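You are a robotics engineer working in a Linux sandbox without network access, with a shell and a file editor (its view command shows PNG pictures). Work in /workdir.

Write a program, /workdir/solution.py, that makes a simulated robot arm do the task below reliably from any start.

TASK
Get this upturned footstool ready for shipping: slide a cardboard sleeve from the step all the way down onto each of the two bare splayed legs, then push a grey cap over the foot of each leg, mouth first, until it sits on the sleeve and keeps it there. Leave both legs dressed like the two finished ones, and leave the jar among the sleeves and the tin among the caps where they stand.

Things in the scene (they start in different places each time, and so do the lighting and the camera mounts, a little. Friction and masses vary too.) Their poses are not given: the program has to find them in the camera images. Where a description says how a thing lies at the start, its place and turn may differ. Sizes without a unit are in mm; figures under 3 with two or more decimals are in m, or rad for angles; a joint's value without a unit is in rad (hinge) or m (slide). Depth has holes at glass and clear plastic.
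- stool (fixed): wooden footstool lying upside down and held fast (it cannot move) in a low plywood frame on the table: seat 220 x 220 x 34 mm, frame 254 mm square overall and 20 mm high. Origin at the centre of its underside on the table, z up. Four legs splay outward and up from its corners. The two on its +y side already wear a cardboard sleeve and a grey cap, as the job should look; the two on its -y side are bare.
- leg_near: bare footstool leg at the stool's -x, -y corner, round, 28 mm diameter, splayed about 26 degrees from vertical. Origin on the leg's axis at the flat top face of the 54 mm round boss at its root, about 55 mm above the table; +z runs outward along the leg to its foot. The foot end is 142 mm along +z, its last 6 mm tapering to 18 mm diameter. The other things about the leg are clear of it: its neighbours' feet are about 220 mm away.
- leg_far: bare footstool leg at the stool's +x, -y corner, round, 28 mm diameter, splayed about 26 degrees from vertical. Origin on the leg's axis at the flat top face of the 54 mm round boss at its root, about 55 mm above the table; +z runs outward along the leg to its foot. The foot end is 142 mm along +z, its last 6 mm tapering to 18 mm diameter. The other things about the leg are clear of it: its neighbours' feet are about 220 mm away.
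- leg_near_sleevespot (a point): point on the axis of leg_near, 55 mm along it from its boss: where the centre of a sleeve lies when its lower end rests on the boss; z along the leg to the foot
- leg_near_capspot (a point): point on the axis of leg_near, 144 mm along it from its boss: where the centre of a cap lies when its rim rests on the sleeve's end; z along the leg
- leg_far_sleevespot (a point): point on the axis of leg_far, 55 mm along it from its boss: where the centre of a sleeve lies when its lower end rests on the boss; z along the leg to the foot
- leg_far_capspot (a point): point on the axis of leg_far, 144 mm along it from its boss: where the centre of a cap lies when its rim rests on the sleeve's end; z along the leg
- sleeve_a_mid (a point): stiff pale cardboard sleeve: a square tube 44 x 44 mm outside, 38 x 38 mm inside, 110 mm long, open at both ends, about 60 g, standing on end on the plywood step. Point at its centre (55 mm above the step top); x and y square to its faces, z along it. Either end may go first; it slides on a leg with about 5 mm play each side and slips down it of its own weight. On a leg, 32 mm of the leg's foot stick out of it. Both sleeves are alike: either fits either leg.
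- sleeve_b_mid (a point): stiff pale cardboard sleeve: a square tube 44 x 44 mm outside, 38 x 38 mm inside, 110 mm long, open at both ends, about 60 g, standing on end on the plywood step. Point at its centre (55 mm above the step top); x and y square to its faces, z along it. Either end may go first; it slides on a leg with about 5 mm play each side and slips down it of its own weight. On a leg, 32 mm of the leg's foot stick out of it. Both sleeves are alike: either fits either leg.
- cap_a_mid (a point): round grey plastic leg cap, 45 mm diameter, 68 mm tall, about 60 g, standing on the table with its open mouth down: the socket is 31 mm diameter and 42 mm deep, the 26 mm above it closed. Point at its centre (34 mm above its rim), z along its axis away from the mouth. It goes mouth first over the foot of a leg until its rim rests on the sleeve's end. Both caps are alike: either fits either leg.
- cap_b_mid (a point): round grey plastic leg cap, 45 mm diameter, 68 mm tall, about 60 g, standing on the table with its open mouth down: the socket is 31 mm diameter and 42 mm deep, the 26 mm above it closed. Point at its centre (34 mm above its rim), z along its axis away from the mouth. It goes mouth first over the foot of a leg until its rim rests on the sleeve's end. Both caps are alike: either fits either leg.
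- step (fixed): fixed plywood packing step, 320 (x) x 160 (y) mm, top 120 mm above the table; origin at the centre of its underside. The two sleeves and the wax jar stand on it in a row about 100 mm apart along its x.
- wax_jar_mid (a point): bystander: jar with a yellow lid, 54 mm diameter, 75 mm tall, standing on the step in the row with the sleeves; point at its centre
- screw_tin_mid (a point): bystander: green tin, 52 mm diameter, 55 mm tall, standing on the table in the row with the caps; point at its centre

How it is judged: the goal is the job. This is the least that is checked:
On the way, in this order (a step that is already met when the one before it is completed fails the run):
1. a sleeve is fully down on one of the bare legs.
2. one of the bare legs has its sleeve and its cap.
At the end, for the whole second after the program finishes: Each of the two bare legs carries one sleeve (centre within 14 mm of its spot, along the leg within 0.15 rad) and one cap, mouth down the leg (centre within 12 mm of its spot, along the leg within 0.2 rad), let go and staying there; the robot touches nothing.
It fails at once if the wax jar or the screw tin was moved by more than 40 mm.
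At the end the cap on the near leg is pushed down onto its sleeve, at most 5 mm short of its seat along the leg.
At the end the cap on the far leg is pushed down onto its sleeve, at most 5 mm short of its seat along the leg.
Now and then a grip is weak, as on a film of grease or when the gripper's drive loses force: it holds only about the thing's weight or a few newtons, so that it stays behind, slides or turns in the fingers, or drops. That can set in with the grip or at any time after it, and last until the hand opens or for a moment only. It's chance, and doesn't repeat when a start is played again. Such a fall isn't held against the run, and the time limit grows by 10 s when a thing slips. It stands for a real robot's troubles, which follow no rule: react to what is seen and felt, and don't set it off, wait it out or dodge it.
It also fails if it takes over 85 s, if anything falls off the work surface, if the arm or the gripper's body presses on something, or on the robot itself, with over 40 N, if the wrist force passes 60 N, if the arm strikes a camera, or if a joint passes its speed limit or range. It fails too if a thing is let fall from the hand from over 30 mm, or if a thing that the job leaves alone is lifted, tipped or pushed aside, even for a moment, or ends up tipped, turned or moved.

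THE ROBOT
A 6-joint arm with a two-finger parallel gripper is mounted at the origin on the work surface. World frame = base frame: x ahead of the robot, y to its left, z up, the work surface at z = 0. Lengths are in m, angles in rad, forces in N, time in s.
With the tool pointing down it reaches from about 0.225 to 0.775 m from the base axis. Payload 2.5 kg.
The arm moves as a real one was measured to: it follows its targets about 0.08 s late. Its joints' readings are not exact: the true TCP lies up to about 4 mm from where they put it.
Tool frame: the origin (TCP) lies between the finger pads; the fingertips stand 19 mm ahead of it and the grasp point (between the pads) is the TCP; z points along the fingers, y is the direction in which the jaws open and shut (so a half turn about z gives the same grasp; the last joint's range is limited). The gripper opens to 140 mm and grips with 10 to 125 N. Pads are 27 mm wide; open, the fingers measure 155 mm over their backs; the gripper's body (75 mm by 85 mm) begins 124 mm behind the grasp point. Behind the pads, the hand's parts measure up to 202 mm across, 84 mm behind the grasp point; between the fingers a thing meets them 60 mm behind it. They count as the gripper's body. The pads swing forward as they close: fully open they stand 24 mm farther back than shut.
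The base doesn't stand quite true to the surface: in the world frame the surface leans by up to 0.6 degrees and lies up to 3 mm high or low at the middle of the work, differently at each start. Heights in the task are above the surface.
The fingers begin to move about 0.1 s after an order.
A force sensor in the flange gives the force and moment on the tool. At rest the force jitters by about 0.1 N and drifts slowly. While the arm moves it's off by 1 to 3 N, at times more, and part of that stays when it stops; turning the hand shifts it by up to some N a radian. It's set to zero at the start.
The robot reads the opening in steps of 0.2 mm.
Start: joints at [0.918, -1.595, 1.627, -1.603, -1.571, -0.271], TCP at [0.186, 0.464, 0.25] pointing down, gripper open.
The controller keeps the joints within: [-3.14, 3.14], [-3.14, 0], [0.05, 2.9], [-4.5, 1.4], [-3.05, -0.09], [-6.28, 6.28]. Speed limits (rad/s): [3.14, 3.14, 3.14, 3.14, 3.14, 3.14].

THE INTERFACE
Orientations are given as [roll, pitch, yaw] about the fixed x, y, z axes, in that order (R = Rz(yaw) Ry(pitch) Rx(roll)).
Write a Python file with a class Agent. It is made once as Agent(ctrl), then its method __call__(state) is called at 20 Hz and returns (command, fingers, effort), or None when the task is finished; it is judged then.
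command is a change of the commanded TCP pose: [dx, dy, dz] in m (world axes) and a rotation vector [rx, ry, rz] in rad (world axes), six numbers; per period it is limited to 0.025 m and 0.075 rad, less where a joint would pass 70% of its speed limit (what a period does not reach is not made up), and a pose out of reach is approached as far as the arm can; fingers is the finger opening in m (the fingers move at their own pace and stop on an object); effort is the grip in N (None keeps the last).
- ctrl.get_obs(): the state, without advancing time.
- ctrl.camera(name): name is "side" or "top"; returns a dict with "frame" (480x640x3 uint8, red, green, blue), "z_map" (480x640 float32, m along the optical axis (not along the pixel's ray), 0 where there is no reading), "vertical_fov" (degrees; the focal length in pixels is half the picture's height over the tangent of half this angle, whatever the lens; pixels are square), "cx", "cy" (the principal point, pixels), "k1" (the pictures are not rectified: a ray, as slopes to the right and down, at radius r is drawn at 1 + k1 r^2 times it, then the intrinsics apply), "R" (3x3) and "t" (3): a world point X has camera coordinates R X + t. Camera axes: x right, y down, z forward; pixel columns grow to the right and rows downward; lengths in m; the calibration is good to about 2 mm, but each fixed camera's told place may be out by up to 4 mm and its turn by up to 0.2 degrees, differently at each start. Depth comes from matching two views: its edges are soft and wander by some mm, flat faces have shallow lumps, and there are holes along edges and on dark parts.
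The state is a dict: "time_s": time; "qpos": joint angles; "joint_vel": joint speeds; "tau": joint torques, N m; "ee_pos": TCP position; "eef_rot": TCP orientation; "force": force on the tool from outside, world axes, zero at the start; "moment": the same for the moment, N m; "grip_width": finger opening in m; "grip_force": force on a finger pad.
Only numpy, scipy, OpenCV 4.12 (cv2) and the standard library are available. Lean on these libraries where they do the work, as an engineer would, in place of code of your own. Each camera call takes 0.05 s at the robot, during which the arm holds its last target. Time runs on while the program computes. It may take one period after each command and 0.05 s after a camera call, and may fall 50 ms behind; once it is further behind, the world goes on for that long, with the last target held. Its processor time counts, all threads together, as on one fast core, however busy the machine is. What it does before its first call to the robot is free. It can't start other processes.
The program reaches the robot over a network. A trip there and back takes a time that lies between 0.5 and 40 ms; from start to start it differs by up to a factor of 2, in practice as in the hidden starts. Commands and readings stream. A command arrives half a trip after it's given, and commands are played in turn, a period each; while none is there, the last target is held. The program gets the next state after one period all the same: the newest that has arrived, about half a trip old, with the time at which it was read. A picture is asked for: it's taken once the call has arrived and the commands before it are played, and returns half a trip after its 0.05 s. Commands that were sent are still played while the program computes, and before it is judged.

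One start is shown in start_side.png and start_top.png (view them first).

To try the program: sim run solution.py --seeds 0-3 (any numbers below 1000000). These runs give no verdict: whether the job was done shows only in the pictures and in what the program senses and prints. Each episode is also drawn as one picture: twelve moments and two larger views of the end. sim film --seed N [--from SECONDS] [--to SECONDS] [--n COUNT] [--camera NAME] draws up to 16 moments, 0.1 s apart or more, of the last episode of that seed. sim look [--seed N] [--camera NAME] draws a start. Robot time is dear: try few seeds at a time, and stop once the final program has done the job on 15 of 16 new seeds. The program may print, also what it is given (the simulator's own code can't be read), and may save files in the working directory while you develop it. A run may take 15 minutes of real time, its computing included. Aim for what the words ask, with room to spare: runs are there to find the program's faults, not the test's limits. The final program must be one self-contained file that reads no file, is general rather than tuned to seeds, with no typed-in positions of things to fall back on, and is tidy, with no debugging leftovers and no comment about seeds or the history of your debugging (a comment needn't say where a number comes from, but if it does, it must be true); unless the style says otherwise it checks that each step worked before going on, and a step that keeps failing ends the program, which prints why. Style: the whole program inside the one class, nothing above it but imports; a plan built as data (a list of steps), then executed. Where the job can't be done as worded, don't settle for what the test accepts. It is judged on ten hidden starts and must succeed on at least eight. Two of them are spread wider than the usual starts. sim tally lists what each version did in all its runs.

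View /workdir/start_side.png

View /workdir/start_top.png

```bash
cd /workdir; ls -la; sim --help; sim run --help; sim look --help; sim film --help; nproc; python3 -c "import numpy,scipy,cv2;print(numpy.__version__,scipy.__version__,cv2.__version__)"; python3 -c "import matplotlib"
```

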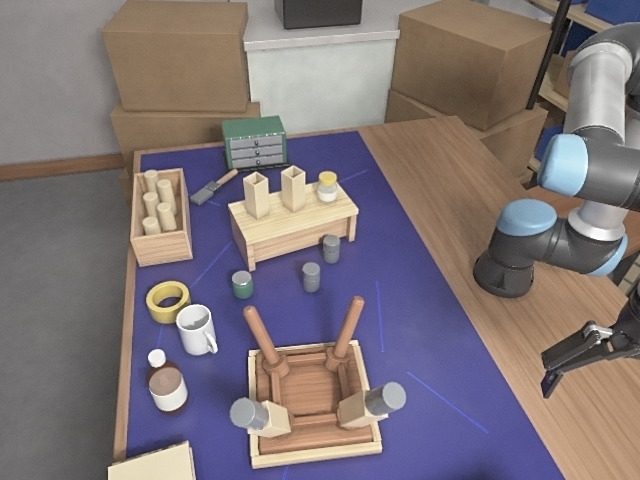

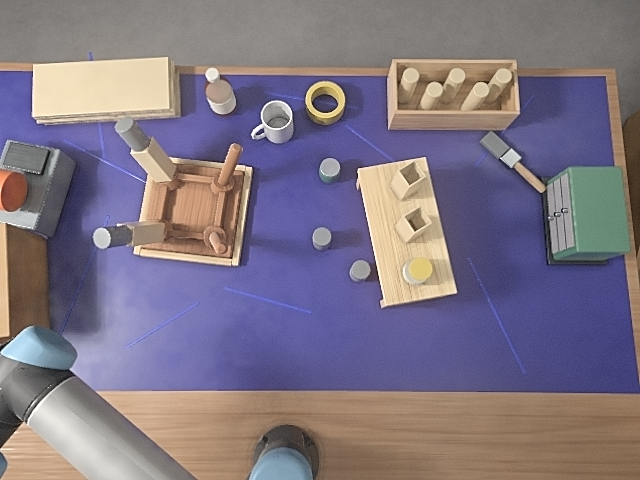

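```text
total 848
drwxr-xr-x  3 agent agent   4096 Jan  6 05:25 .
drwxr-xr-x 23 root  root    4096 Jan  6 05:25 ..
drwxr-xr-x  2 agent agent   4096 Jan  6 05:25 pics
-rw-r--r--  1 agent agent 413523 Jan  1  1970 start_side.png
-rw-r--r--  1 agent agent 438348 Jan  1  1970 start_top.png
usage: sim [-h] {run,look,film,tally} ...

positional arguments:
  {run,look,film,tally}

options:
  -h, --help            show this help message and exit
usage: sim run [-h] [--seeds SEEDS] [--film] program

positional arguments:
  program

options:
  -h, --help     show this help message and exit
  --seeds SEEDS
  --film
usage: sim look [-h] [--seed SEED] [--camera CAMERA]

options:
  -h, --help       show this help message and exit
  --seed SEED
  --camera CAMERA
usage: sim film [-h] [--seed SEED] [--from START] [--to STOP] [--n N]
                [--camera CAMERA]

options:
  -h, --help       show this help message and exit
  --seed SEED
  --from START
  --to STOP
  --n N
  --camera CAMERA
4
2.3.5 1.16.1 4.12.0
Traceback (most recent call last):
  File "<string>", line 1, in <module>
    import matplotlib
ModuleNotFoundError: No module named 'matplotlib'
```

```bash
cd /workdir; mkdir -p data; cat > grab.py <<'E'
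import numpy as np, pickle, time, os, glob
class Agent:
    def __init__(s, ctrl):
        s.c=ctrl
    def __call__(s, st):
        d={'st':st}
        for n in ('top','side'):
            d[n]=[s.c.camera(n) for _ in range(3)]
        k=len(glob.glob('/workdir/data/g*.pkl'))
        import hashlib
        name='/workdir/data/g_%s.pkl'%hashlib.md5(np.asarray(d['top'][0]['t']).tobytes()).hexdigest()[:6]
        pickle.dump(d,open(name,'wb'))
        print(name, st)
        for n in ('top','side'):
            print({k:v for k,v in d[n][0].items() if k not in('frame','z_map')})
        return None
E
time sim run grab.py --seeds 0-7; ls data pics; sim tally
```

```text
seed 0: ran (1.68 s)
  peaks (forces smoothed over 0.04 s; joint_speed as a share of its limit): {'wrist_N': 0.02, 'joint_speed': 0.0}
  printed:
    /workdir/data/g_5d24bc.pkl {'time_s': 0.0, 'qpos': array([ 0.9177  , -1.5945  ,  1.6272  , -1.6035  , -1.5708  , -0.271308]), 'joint_vel': array([ 0.00136191, -0.00046185, -0.00243897, -0.00062601, -0.00182215,
           -0.0001402 ]), 'tau': array([ 2.78241598e-02, -2.27593813e+01, -2.36946702e+01, -2.69173226e+00,
           -4.37693672e-03,  2.12815802e-02]), 'ee_pos': array([0.18629283, 0.46400796, 0.25019886]), 'eef_rot': array([ 3.14158813e+00, -2.55445470e-06,  1.18900800e+00]), 'force': array([0., 0., 0.]), 'moment': array([-4.76335004e-05, -6.70218568e-04,  4.05422182e-04]), 'grip_force': 0.0, 'grip_width': 0.14007}
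    {'vertical_fov': 49.25465588544524, 'cx': 317.5491941421803, 'cy': 236.71497848656318, 'k1': 0.03553820765805351, 'R': array([[-0.02368121, -0.99969033, -0.00764532],
           [-0.97668222,  0.0247671 , -0.21325674],
           [ 0.21338006,  0.00241687, -0.97696628]]), 't': array([-0.07644316,  0.52905906,  1.16040838])}
    {'vertical_fov': 53.33334553066789, 'cx': 314.76366562908225, 'cy': 246.29006621896843, 'k1': 0.039139844511138284, 'R': array([[-0.97815417,  0.2072573 ,  0.01608828],
           [ 0.13134204,  0.67614612, -0.724966  ],
           [-0.16113252, -0.70701545, -0.68859674]]), 't': array([0.51857027, 0.08684727, 1.25096781])}
seed 1: ran (1.72 s)
  peaks (forces smoothed over 0.04 s; joint_speed as a share of its limit): {'wrist_N': 0.03, 'joint_speed': 0.0}
  printed:
    /workdir/data/g_7e8abe.pkl {'time_s': 0.0, 'qpos': array([ 0.9177  , -1.5945  ,  1.6272  , -1.6035  , -1.5708  , -0.271296]), 'joint_vel': array([-0.00035487,  0.00048179, -0.00213389,  0.00069184,  0.00240622,
            0.00199245]), 'tau': array([ -0.18277242, -22.40686271, -23.69239535,  -2.7023596 ,
             0.04903843,   0.04940097]), 'ee_pos': array([0.18629283, 0.46400796, 0.25019886]), 'eef_rot': array([ 3.14158813e+00, -2.55450898e-06,  1.18899600e+00]), 'force': array([0., 0., 0.]), 'moment': array([0.00776821, 0.00517851, 0.00292715]), 'grip_force': 0.0, 'grip_width': 0.14007}
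    {'vertical_fov': 49.25465588544524, 'cx': 317.5491941421803, 'cy': 236.71497848656318, 'k1': 0.03553820765805351, 'R': array([[-0.03972878, -0.99918236, -0.0074995 ],
           [-0.97624508,  0.04041447, -0.21286665],
           [ 0.21299569, -0.00113558, -0.97705248]]), 't': array([-0.05488012,  0.52922044,  1.18273351])}
    {'vertical_fov': 53.33334553066789, 'cx': 314.76366562908225, 'cy': 246.29006621896843, 'k1': 0.039139844511138284, 'R': array([[-0.97079823,  0.23974477, -0.0085576 ],
           [ 0.17112597,  0.66705853, -0.72508539],
           [-0.16812701, -0.70537604, -0.6886058 ]]), 't': array([0.51468417, 0.05466251, 1.27341908])}
seed 2: ran (1.72 s)
  peaks (forces smoothed over 0.04 s; joint_speed as a share of its limit): {'wrist_N': 0.03, 'joint_speed': 0.0}
  printed:
    /workdir/data/g_78e60f.pkl {'time_s': 0.0, 'qpos': array([ 0.9177  , -1.5945  ,  1.6272  , -1.6035  , -1.5708  , -0.271296]), 'joint_vel': array([-0.00061339, -0.0008159 ,  0.0011375 ,  0.00072233,  0.00166792,
           -0.00188909]), 'tau': array([ 8.10345018e-02, -2.29729909e+01, -2.36902570e+01, -2.68874623e+00,
            1.71954684e-03, -3.81872518e-02]), 'ee_pos': array([0.18629283, 0.46400796, 0.25019886]), 'eef_rot': array([ 3.14158813e+00, -2.55450898e-06,  1.18899600e+00]), 'force': array([0., 0., 0.]), 'moment': array([-0.00011925,  0.00112855,  0.00085103]), 'grip_force': 0.0, 'grip_width': 0.14007}
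    {'vertical_fov': 49.25465588544524, 'cx': 317.5491941421803, 'cy': 236.71497848656318, 'k1': 0.03553820765805351, 'R': array([[-0.10173459, -0.99480343, -0.00402551],
           [-0.9707406 ,  0.10015692, -0.21824591],
           [ 0.21751496, -0.01829543, -0.9758855 ]]), 't': array([-0.03461392,  0.53531591,  1.17982901])}
    {'vertical_fov': 53.33334553066789, 'cx': 314.76366562908225, 'cy': 246.29006621896843, 'k1': 0.039139844511138284, 'R': array([[-0.98145323,  0.19167636,  0.0031192 ],
           [ 0.13183184,  0.68666148, -0.71492404],
           [-0.13917587, -0.70125329, -0.69919518]]), 't': array([0.53434975, 0.08403061, 1.27504413])}
seed 3: ran (1.72 s)
  peaks (forces smoothed over 0.04 s; joint_speed as a share of its limit): {'wrist_N': 0.02, 'joint_speed': 0.0}
  printed:
    /workdir/data/g_72a447.pkl {'time_s': 0.0, 'qpos': array([ 0.9177  , -1.5945  ,  1.6272  , -1.6035  , -1.570788, -0.271296]), 'joint_vel': array([-0.00112063,  0.00115665,  0.0004192 ,  0.00084021, -0.0007215 ,
           -0.00105316]), 'tau': array([ 2.69767843e-01, -2.31258712e+01, -2.36970596e+01, -2.62573980e+00,
            4.38345495e-02, -7.58485995e-03]), 'ee_pos': array([0.18628973, 0.46401033, 0.25019886]), 'eef_rot': array([-3.14158562e+00, -5.77027209e-06,  1.18899600e+00]), 'force': array([0., 0., 0.]), 'moment': array([-0.00611548,  0.00095785,  0.00466199]), 'grip_force': 0.0, 'grip_width': 0.14007}
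    {'vertical_fov': 49.25465588544524, 'cx': 317.5491941421803, 'cy': 236.71497848656318, 'k1': 0.03553820765805351, 'R': array([[ 0.02303154, -0.99968754, -0.00971422],
           [-0.98020188, -0.0206691 , -0.19691894],
           [ 0.19665663,  0.01405724, -0.98037165]]), 't': array([-0.07196056,  0.50482373,  1.19027907])}
    {'vertical_fov': 53.33334553066789, 'cx': 314.76366562908225, 'cy': 246.29006621896843, 'k1': 0.039139844511138284, 'R': array([[-0.9790366 ,  0.20366436, -0.00285701],
           [ 0.1384672 ,  0.6552089 , -0.7426494 ],
           [-0.14937927, -0.72747654, -0.66967433]]), 't': array([0.50515896, 0.09702726, 1.24968477])}
seed 4: ran (1.74 s)
  peaks (forces smoothed over 0.04 s; joint_speed as a share of its limit): {'wrist_N': 0.02, 'joint_speed': 0.0}
  printed:
    /workdir/data/g_f9f618.pkl {'time_s': 0.0, 'qpos': array([ 0.9177  , -1.5945  ,  1.6272  , -1.6035  , -1.5708  , -0.271296]), 'joint_vel': array([-0.00046746,  0.00040414, -0.001202  , -0.00045171, -0.00198345,
            0.00083235]), 'tau': array([ -0.13489614, -22.51683382, -23.73219089,  -2.68949165,
            -0.04718178,  -0.02896139]), 'ee_pos': array([0.18629283, 0.46400796, 0.25019886]), 'eef_rot': array([ 3.14158813e+00, -2.55450898e-06,  1.18899600e+00]), 'force': array([0., 0., 0.]), 'moment': array([ 0.00108484, -0.00202901,  0.00949477]), 'grip_force': 0.0, 'grip_width': 0.14007}
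    {'vertical_fov': 49.25465588544524, 'cx': 317.5491941421803, 'cy': 236.71497848656318, 'k1': 0.03553820765805351, 'R': array([[ 0.08701031, -0.99619234,  0.00547941],
           [-0.97249345, -0.08613077, -0.21642084],
           [ 0.21606873,  0.01350216, -0.97628479]]), 't': array([-0.11543677,  0.52146541,  1.18936078])}
    {'vertical_fov': 53.33334553066789, 'cx': 314.76366562908225, 'cy': 246.29006621896843, 'k1': 0.039139844511138284, 'R': array([[-0.96507236,  0.26178104,  0.01029679],
           [ 0.17333795,  0.6675047 , -0.72414877],
           [-0.19644158, -0.69707114, -0.68956692]]), 't': array([0.49659464, 0.07878842, 1.28490492])}
seed 5: ran (1.69 s)
  peaks (forces smoothed over 0.04 s; joint_speed as a share of its limit): {'wrist_N': 0.02, 'joint_speed': 0.0}
  printed:
    /workdir/data/g_94bfa9.pkl {'time_s': 0.0, 'qpos': array([ 0.9177  , -1.5945  ,  1.6272  , -1.6035  , -1.5708  , -0.271308]), 'joint_vel': array([ 0.00074321,  0.00218056, -0.00091408, -0.00193042,  0.00104916,
            0.00011208]), 'tau': array([ 2.22436624e-02, -2.31174568e+01, -2.37546207e+01, -2.64278979e+00,
           -6.48681915e-02,  2.47126177e-02]), 'ee_pos': array([0.18629283, 0.46400796, 0.25019886]), 'eef_rot': array([ 3.14158813e+00, -2.55445470e-06,  1.18900800e+00]), 'force': array([0., 0., 0.]), 'moment': array([-0.00913768, -0.00321382, -0.00077957]), 'grip_force': 0.0, 'grip_width': 0.14007}
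    {'vertical_fov': 49.25465588544524, 'cx': 317.5491941421803, 'cy': 236.71497848656318, 'k1': 0.03553820765805351, 'R': array([[-0.10399097, -0.99451195, -0.01148265],
           [-0.97234675,  0.10408712, -0.20906378],
           [ 0.20911162, -0.01057563, -0.97783459]]), 't': array([-0.03188263,  0.52436237,  1.17326006])}
    {'vertical_fov': 53.33334553066789, 'cx': 314.76366562908225, 'cy': 246.29006621896843, 'k1': 0.039139844511138284, 'R': array([[-0.97344541,  0.22828257, -0.01706179],
           [ 0.16887278,  0.66579027, -0.72677734],
           [-0.15455103, -0.71035934, -0.68666119]]), 't': array([0.51299254, 0.07956203, 1.26252651])}
seed 6: ran (1.74 s)
  peaks (forces smoothed over 0.04 s; joint_speed as a share of its limit): {'wrist_N': 0.02, 'joint_speed': 0.0}
  printed:
    /workdir/data/g_5b9ddd.pkl {'time_s': 0.0, 'qpos': array([ 0.9177  , -1.5945  ,  1.6272  , -1.6035  , -1.5708  , -0.271296]), 'joint_vel': array([-0.00114971,  0.00198728,  0.00041029, -0.00162896, -0.00071651,
            0.00066696]), 'tau': array([ -0.18944107, -22.60985848, -23.71769639,  -2.63612861,
             0.04500354,   0.02371928]), 'ee_pos': array([0.18629283, 0.46400796, 0.25019886]), 'eef_rot': array([ 3.14158813e+00, -2.55450898e-06,  1.18899600e+00]), 'force': array([0., 0., 0.]), 'moment': array([ 0.00113021, -0.00611508,  0.00421657]), 'grip_force': 0.0, 'grip_width': 0.14007}
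    {'vertical_fov': 49.25465588544524, 'cx': 317.5491941421803, 'cy': 236.71497848656318, 'k1': 0.03553820765805351, 'R': array([[ 1.17921250e-02, -9.99930061e-01,  9.05429796e-04],
           [-9.81706596e-01, -1.17492939e-02, -1.90037136e-01],
           [ 1.90034483e-01,  1.35207526e-03, -9.81776485e-01]]), 't': array([-0.09641883,  0.53132589,  1.18261783])}
    {'vertical_fov': 53.33334553066789, 'cx': 314.76366562908225, 'cy': 246.29006621896843, 'k1': 0.039139844511138284, 'R': array([[-0.97415883,  0.22442946,  0.02541633],
           [ 0.13339686,  0.66249712, -0.7370908 ],
           [-0.18226313, -0.71465305, -0.6753156 ]]), 't': array([0.50143781, 0.10905952, 1.26664415])}
seed 7: ran (1.7 s)
  peaks (forces smoothed over 0.04 s; joint_speed as a share of its limit): {'wrist_N': 0.02, 'joint_speed': 0.0}
  printed:
    /workdir/data/g_76a98a.pkl {'time_s': 0.0, 'qpos': array([ 0.9177  , -1.5945  ,  1.6272  , -1.603512, -1.5708  , -0.271308]), 'joint_vel': array([-8.44982330e-04,  1.12303393e-04,  1.42045516e-04, -6.31032394e-05,
            1.62290426e-03, -1.13853697e-03]), 'tau': array([  0.15233447, -23.07655243, -23.72898808,  -2.56191598,
            -0.03589379,  -0.07376706]), 'ee_pos': array([0.1862952 , 0.46401106, 0.25020006]), 'eef_rot': array([ 3.14158491e+00, -1.41155089e-05,  1.18900800e+00]), 'force': array([0., 0., 0.]), 'moment': array([ 0.00720616, -0.00251176, -0.00665348]), 'grip_force': 0.0, 'grip_width': 0.14007}
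    {'vertical_fov': 49.25465588544524, 'cx': 317.5491941421803, 'cy': 236.71497848656318, 'k1': 0.03553820765805351, 'R': array([[ 1.05578474e-01, -9.94410853e-01, -4.90342453e-04],
           [-9.67765046e-01, -1.02636029e-01, -2.29992740e-01],
           [ 2.28656950e-01,  2.47568187e-02, -9.73192221e-01]]), 't': array([-0.11866168,  0.5133759 ,  1.162672  ])}
    {'vertical_fov': 53.33334553066789, 'cx': 314.76366562908225, 'cy': 246.29006621896843, 'k1': 0.039139844511138284, 'R': array([[-0.96911738,  0.2454987 , -0.02327858],
           [ 0.19097069,  0.68742418, -0.70069836],
           [-0.15601828, -0.68350449, -0.71307777]]), 't': array([0.50149428, 0.03918115, 1.25887131])}
8 run
data:
g_5b9ddd.pkl
g_5d24bc.pkl
g_72a447.pkl
g_76a98a.pkl
g_78e60f.pkl
g_7e8abe.pkl
g_94bfa9.pkl
g_f9f618.pkl

pics:
version 1, grab.py: 8 runs, on seeds 0-7; peak wrist force 0 N, highest fall 0 mm, largest shift of a thing to be left alone 0 mm
The program as it stands hasn't run.

real	0m10.613s
user	0m0.027s
sys	0m0.000s
```

```bash
cd /workdir; i=0; for h in 5d24bc 7e8abe 78e60f 72a447 f9f618 94bfa9 5b9ddd 76a98a; do mv data/g_$h.pkl data/s$i.pkl; i=$((i+1)); done
cat > v.py <<'E'
import pickle,cv2,numpy as np
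for n in ('top','side'):
    ims=[pickle.load(open(f'data/s{i}.pkl','rb'))[n][0]['frame'][:,:,::-1] for i in range(8)]
    cv2.imwrite(f'm_{n}.png',np.vstack([np.hstack(ims[i:i+3]+[ims[0]*0]*(3-len(ims[i:i+3]))) for i in (0,3,6)]))
d=pickle.load(open('data/s0.pkl','rb'))
def cloud(c):
    f=240/np.tan(np.radians(c['vertical_fov'])/2)
    u,v=np.meshgrid(np.arange(640),np.arange(480))
    x=(u-c['cx'])/f;y=(v-c['cy'])/f
    a,b=x.copy(),y.copy()
    for _ in range(4):
        s=1+c['k1']*(a*a+b*b);a=x/s;b=y/s
    z=c['z_map']
    return (np.dstack([a*z,b*z,z])-c['t'])@c['R']
o=[]
for n in('top','side'):
    P=cloud(d[n][0]); h=np.clip((P[...,2]+.02)/.28,0,1)
    im=cv2.applyColorMap((h*255).astype(np.uint8),cv2.COLORMAP_TURBO); im[d[n][0]['z_map']==0]=0
    sl=(slice(80,330),slice(70,480)) if n=='top' else (slice(150,480),slice(100,510))
    o.append(cv2.resize(np.hstack([im[sl],d[n][0]['frame'][:,:,::-1][sl]]),None,fx=2.3,fy=2.3,interpolation=cv2.INTER_NEAREST))
    z=np.array([c['z_map'] for c in d[n]]); ok=(z>0).all(0); print(np.median(np.abs(z[0]-z[1])[ok]), (z>0).mean(), ok.mean())
cv2.imwrite('h.png',np.vstack(o))
E
python3 v.py
```

View /workdir/m_top.png

View /workdir/m_side.png

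View /workdir/h.png

```text
0.00272429 0.9740939670138888 0.9567936197916667
0.0032913685 0.9617274305555555 0.9416829427083333
```

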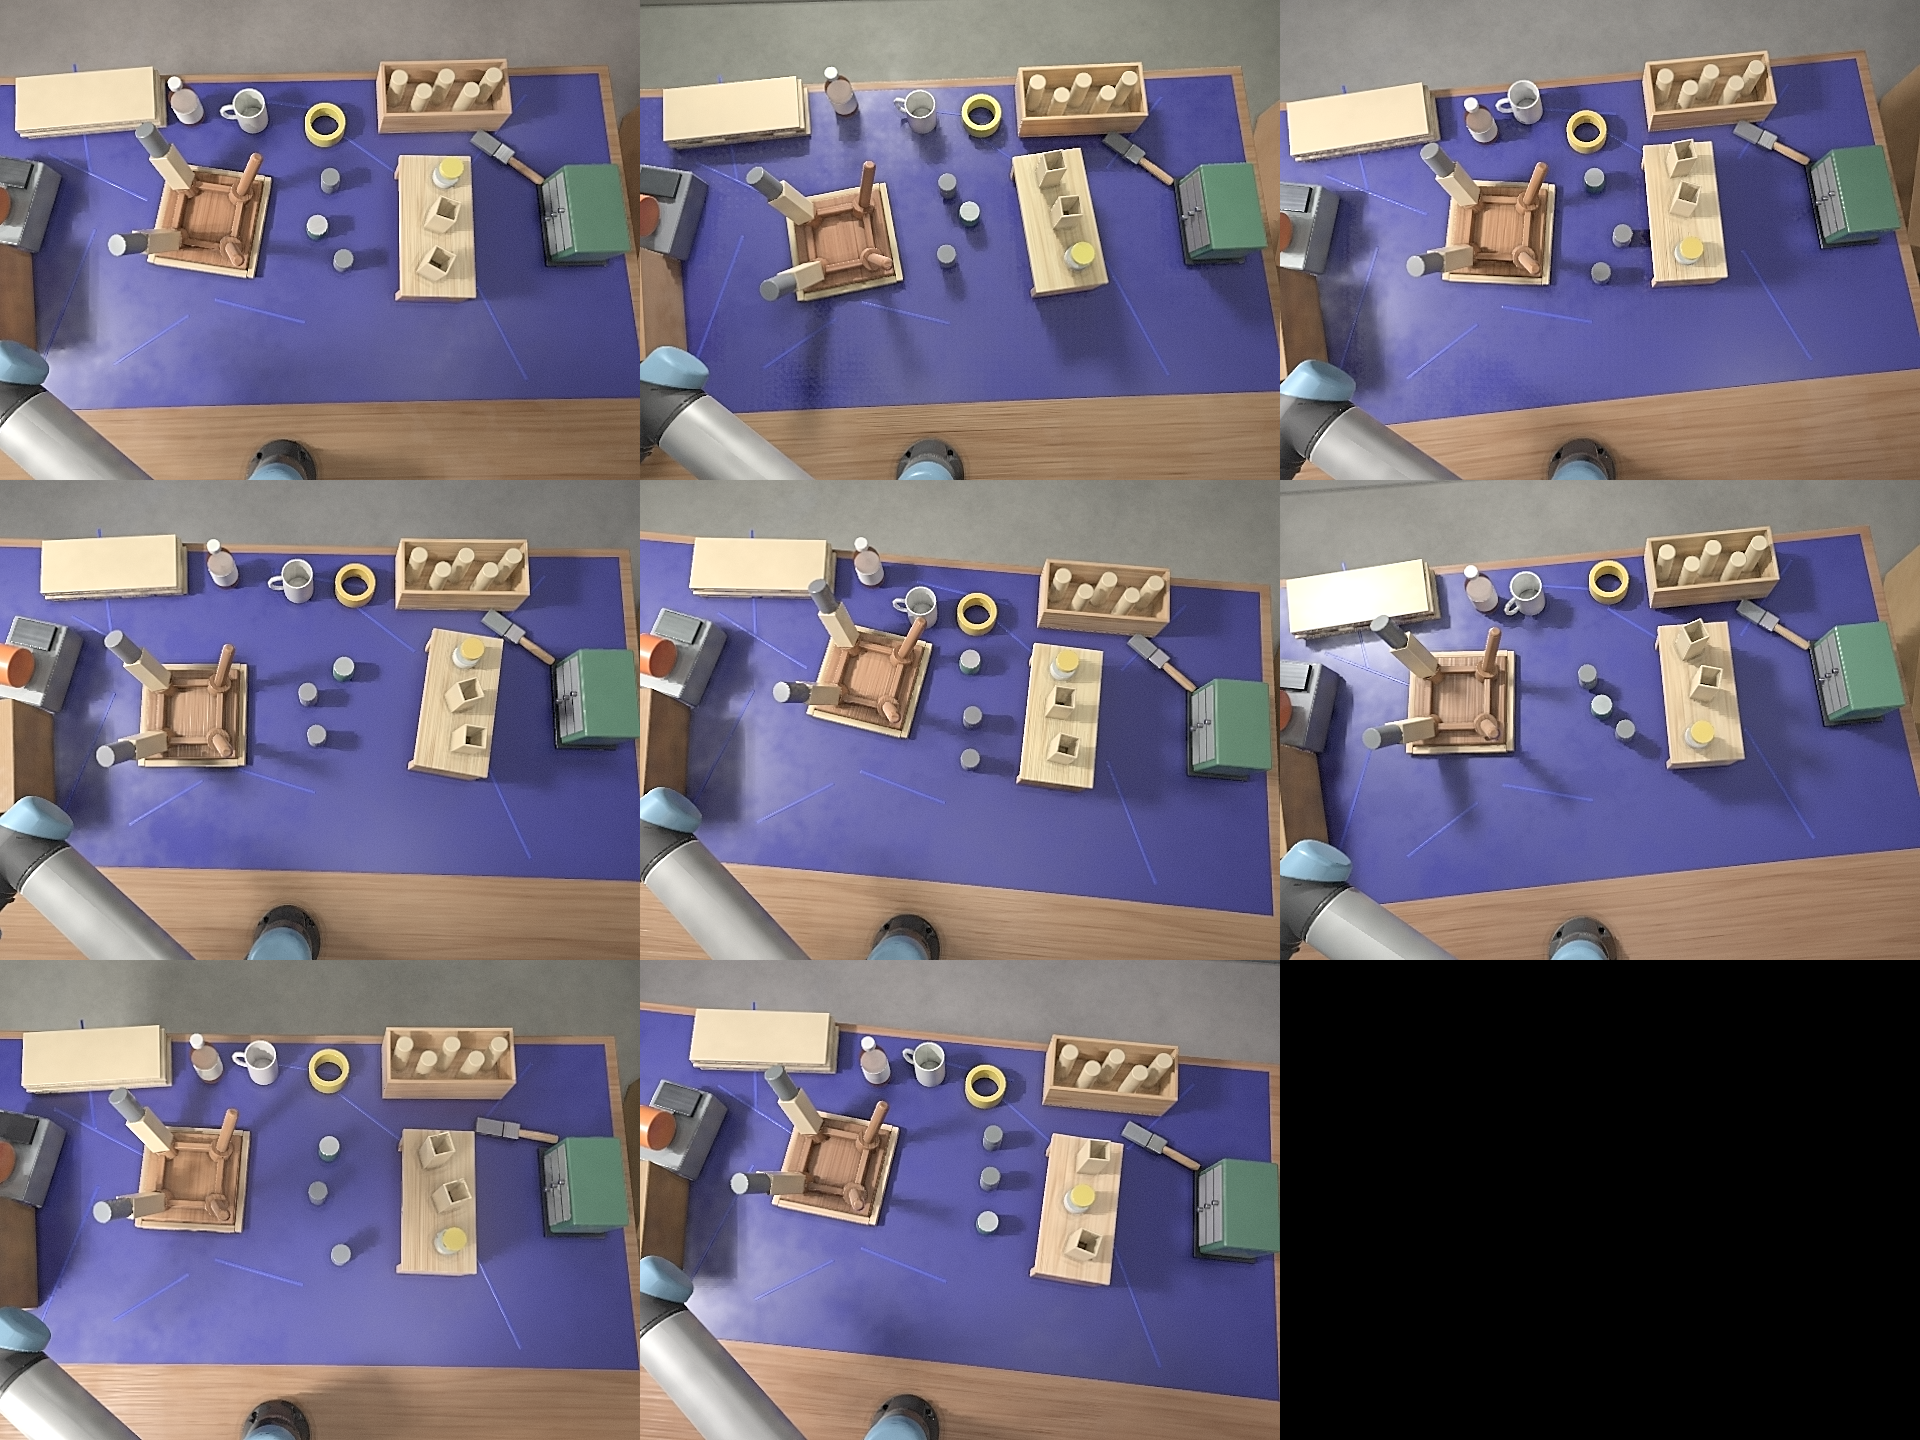

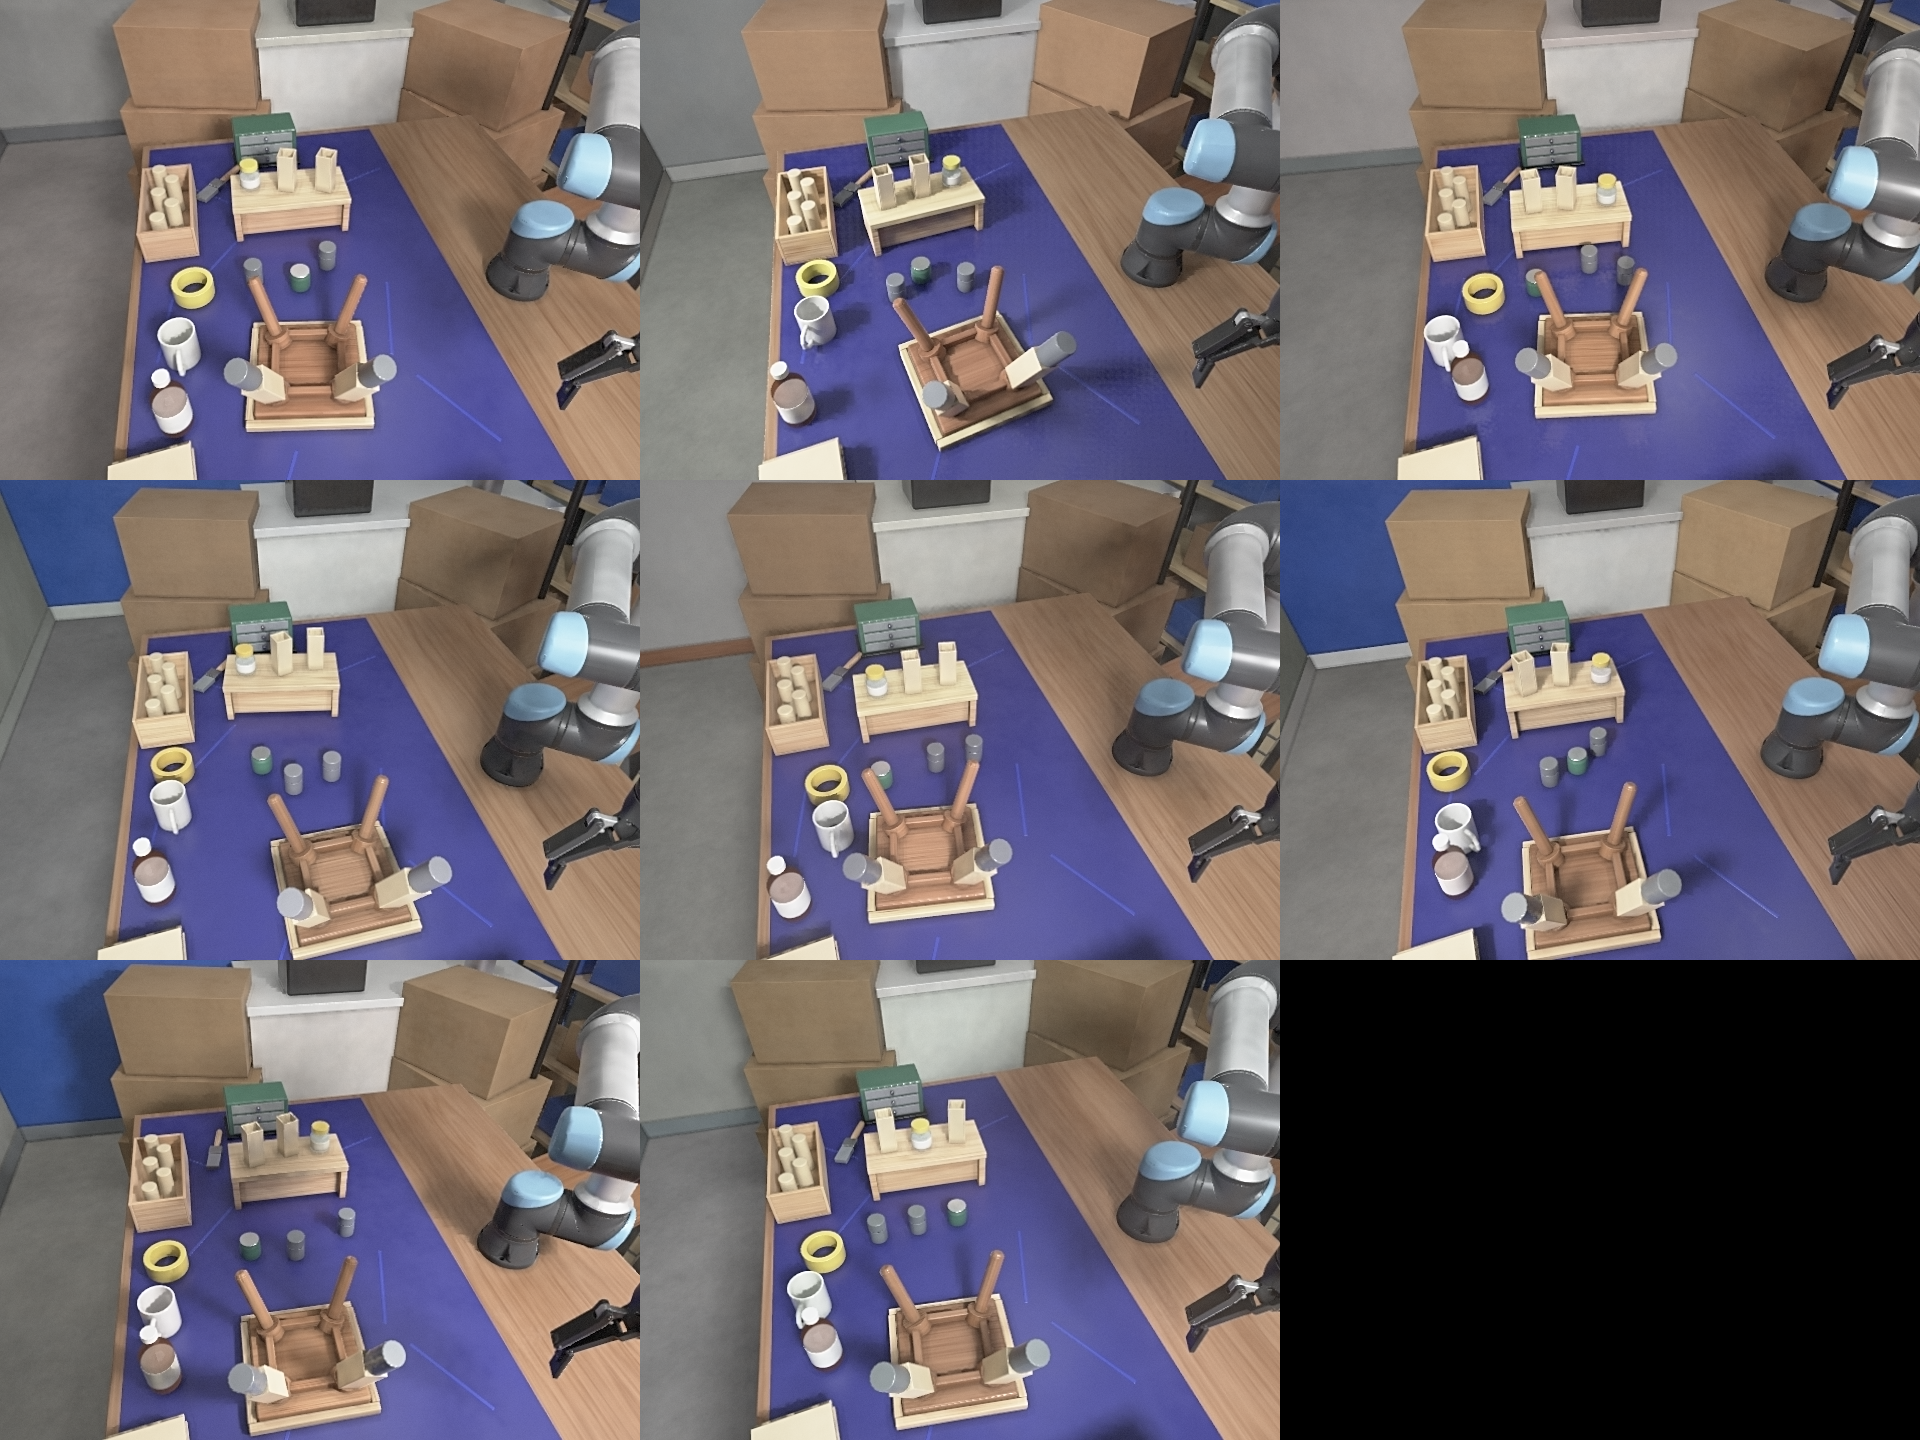

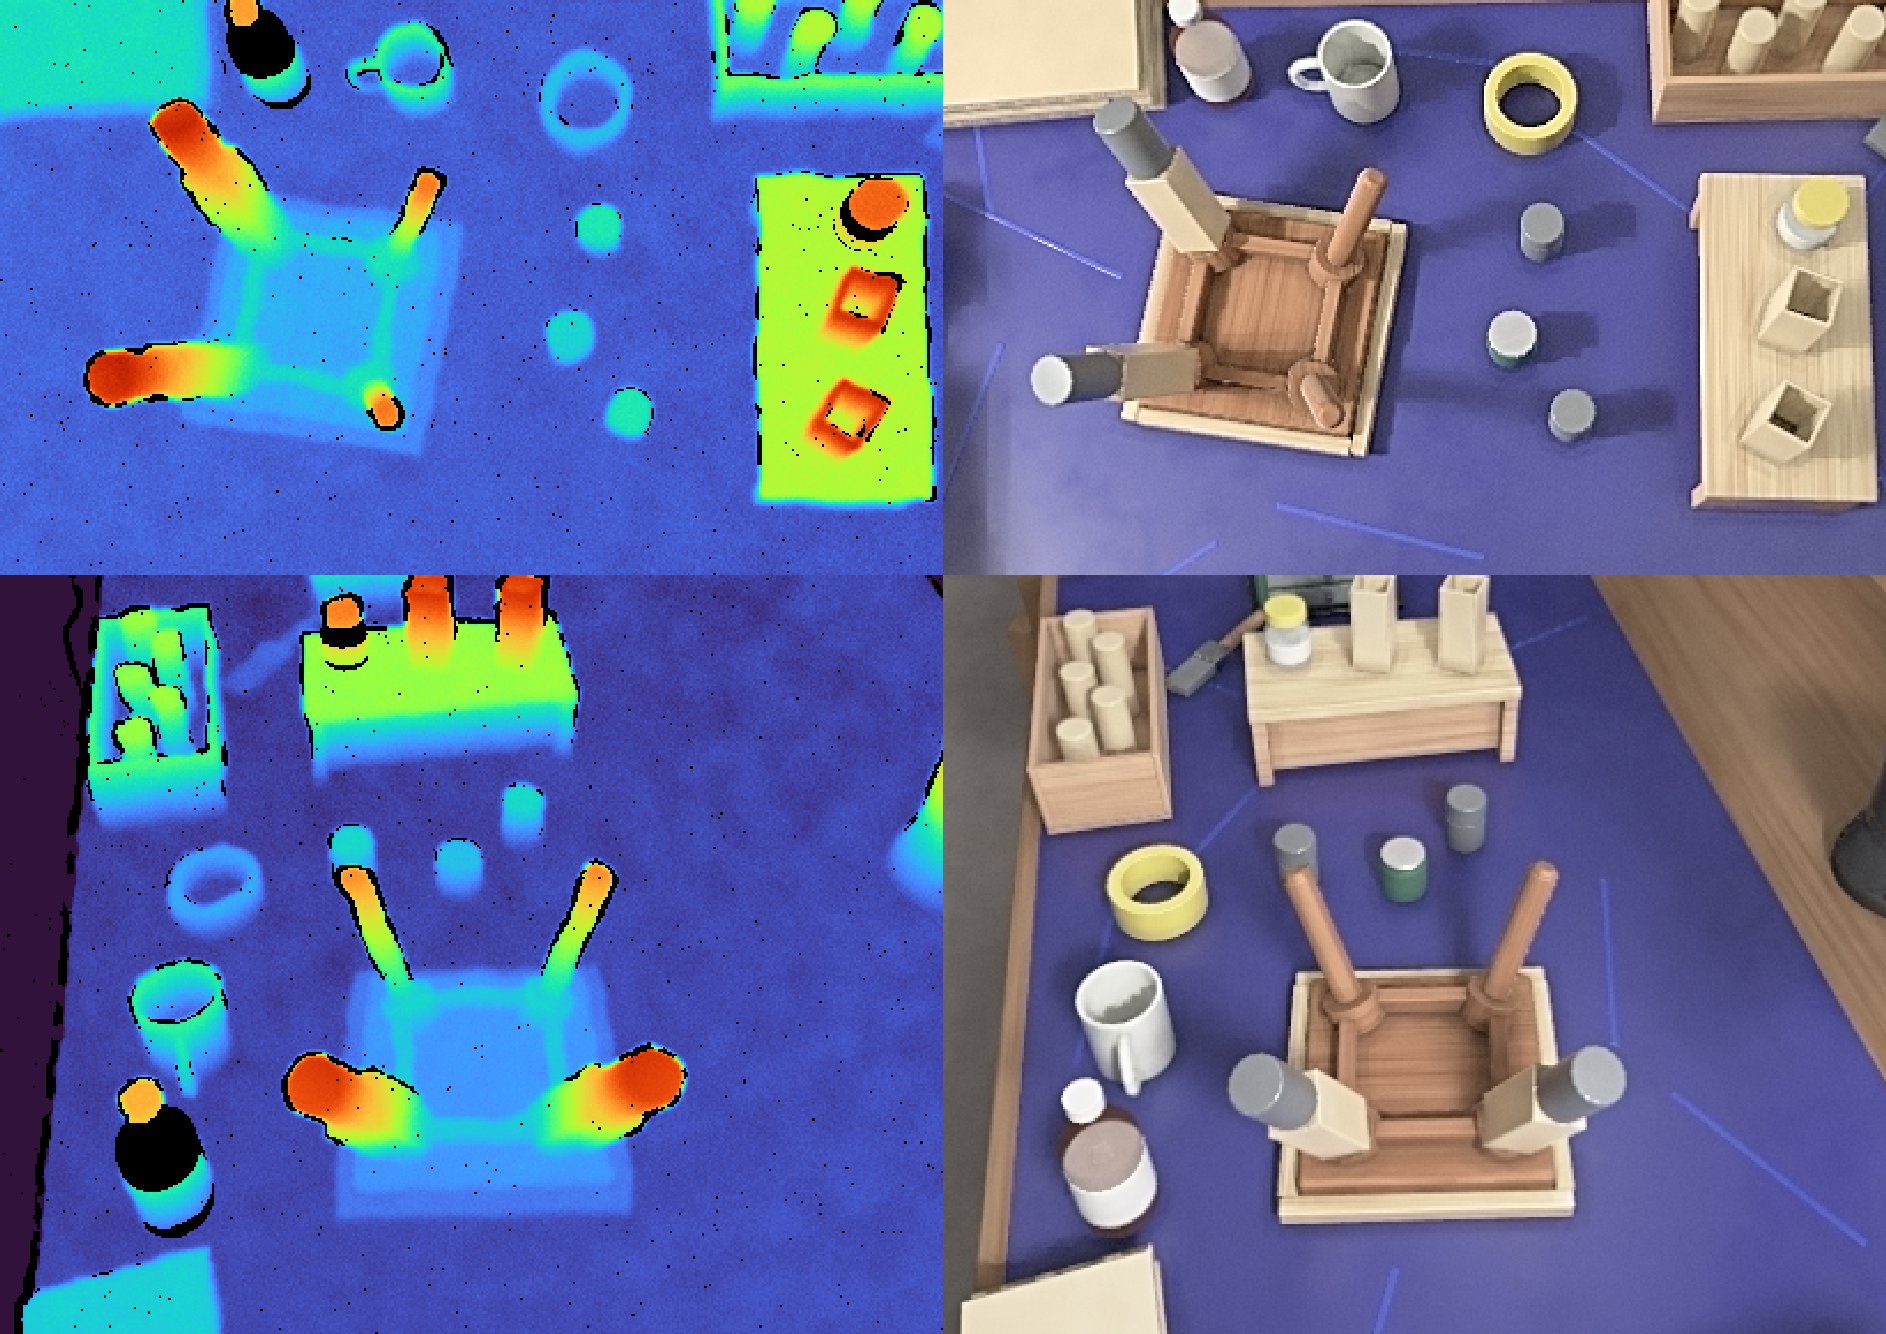

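```bash
cd /workdir; cat > u.py <<'E'
import pickle,cv2,numpy as np
np.set_printoptions(precision=4,suppress=True,linewidth=160)
def cloud(c,z=None):
    f=240/np.tan(np.radians(c['vertical_fov'])/2)
    u,v=np.meshgrid(np.arange(640),np.arange(480))
    x=(u-c['cx'])/f;y=(v-c['cy'])/f
    a,b=x.copy(),y.copy()
    for _ in range(4):
        s=1+c['k1']*(a*a+b*b);a=x/s;b=y/s
    z=c['z_map'] if z is None else z
    return (np.dstack([a*z,b*z,z])-c['t'])@c['R']
def avg(cs):
    z=np.array([c['z_map'] for c in cs]);n=(z>0).sum(0)
    return np.where(n>=2,z.sum(0)/np.maximum(n,1),0)
E
cat > v2.py <<'E'
from u import *
rows=[]
for i in range(8):
    d=pickle.load(open(f'data/s{i}.pkl','rb'));o=[]
    for n in('top','side'):
        c=d[n][0];P=cloud(c,avg(d[n]))
        m=(P[...,0]>.1)&(P[...,0]<.8)&(abs(P[...,1])<.55)&(abs(P[...,2])<.03)
        Q=P[m];A=np.c_[Q[:,0]-.5,Q[:,1],np.ones(len(Q))];k=np.ones(len(Q),bool)
        for _ in range(6):
            w=np.linalg.lstsq(A[k],Q[k,2],rcond=None)[0];r=Q[:,2]-A@w;k=abs(r)<2.5*r[k].std()
        H=P[...,2]-(w[0]*(P[...,0]-.5)+w[1]*P[...,1]+w[2])
        s=(abs(H-.12)<.01)&(P[...,1]<-.15)&(P[...,1]>-.45)&(P[...,0]<.7)&(P[...,0]>.3)
        print(i,n,-c['R'].T@c['t'],w*1000,'sd %.1f step %.1f'%(r[k].std()*1e3,np.median(H[s])*1e3))
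        o.append(cv2.applyColorMap((np.clip(H/.012+.5,0,1)*255).astype(np.uint8),cv2.COLORMAP_TURBO))
    rows.append(np.hstack(o))
cv2.imwrite('h.png',np.vstack(rows[:2]))
E
python3 v2.py
```

View /workdir/h.png

```text
0 top [ 0.2673 -0.0923  1.2459] [0.8359 7.0487 9.5174] sd 1.6 step 119.2
0 side [0.6974 0.7183 0.916 ] [-3.1329  7.5849  0.2578] sd 1.4 step 118.6
1 top [ 0.2626 -0.0749  1.2678] [-8.7855  3.3325  0.2677] sd 1.7 step 119.2
1 side [0.7044 0.7384 0.9209] [-9.7191 -0.5809  2.2345] sd 1.4 step 119.1
2 top [ 0.2595 -0.0665  1.2681] [4.9291 6.6948 5.4266] sd 1.7 step 119.1
2 side [0.6908 0.734  0.9499] [ 6.0591  9.1445 -5.8995] sd 1.5 step 119.7
3 top [ 0.2624 -0.0782  1.2656] [10.208   0.5869  0.7506] sd 1.7 step 119.6
3 side [0.6678 0.7427 0.9104] [10.9048 -0.503   0.5701] sd 1.5 step 119.2
4 top [ 0.2602 -0.0861  1.2746] [-6.7368 -2.1809 -0.483 ] sd 1.7 step 119.5
4 side [0.718  0.7131 0.938 ] [-6.8448  0.4938  1.3495] sd 1.5 step 119.0
5 top [ 0.2612 -0.0739  1.2565] [0.3125 8.7726 2.0717] sd 1.7 step 118.9
5 side [0.6811 0.7268 0.9335] [ 0.5633 11.3375 -1.6887] sd 1.5 step 118.8
6 top [ 0.298  -0.0918  1.2621] [-6.1551 -1.6039  6.2296] sd 1.7 step 119.2
6 side [0.7048 0.7204 0.923 ] [-4.2096  1.8516  1.4602] sd 1.4 step 119.3
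7 top [ 0.2435 -0.0941  1.2495] [7.5749 7.1765 1.7118] sd 1.7 step 119.2
7 side [0.6749 0.7104 0.9368] [5.3389 8.6001 3.7381] sd 1.4 step 118.6
```

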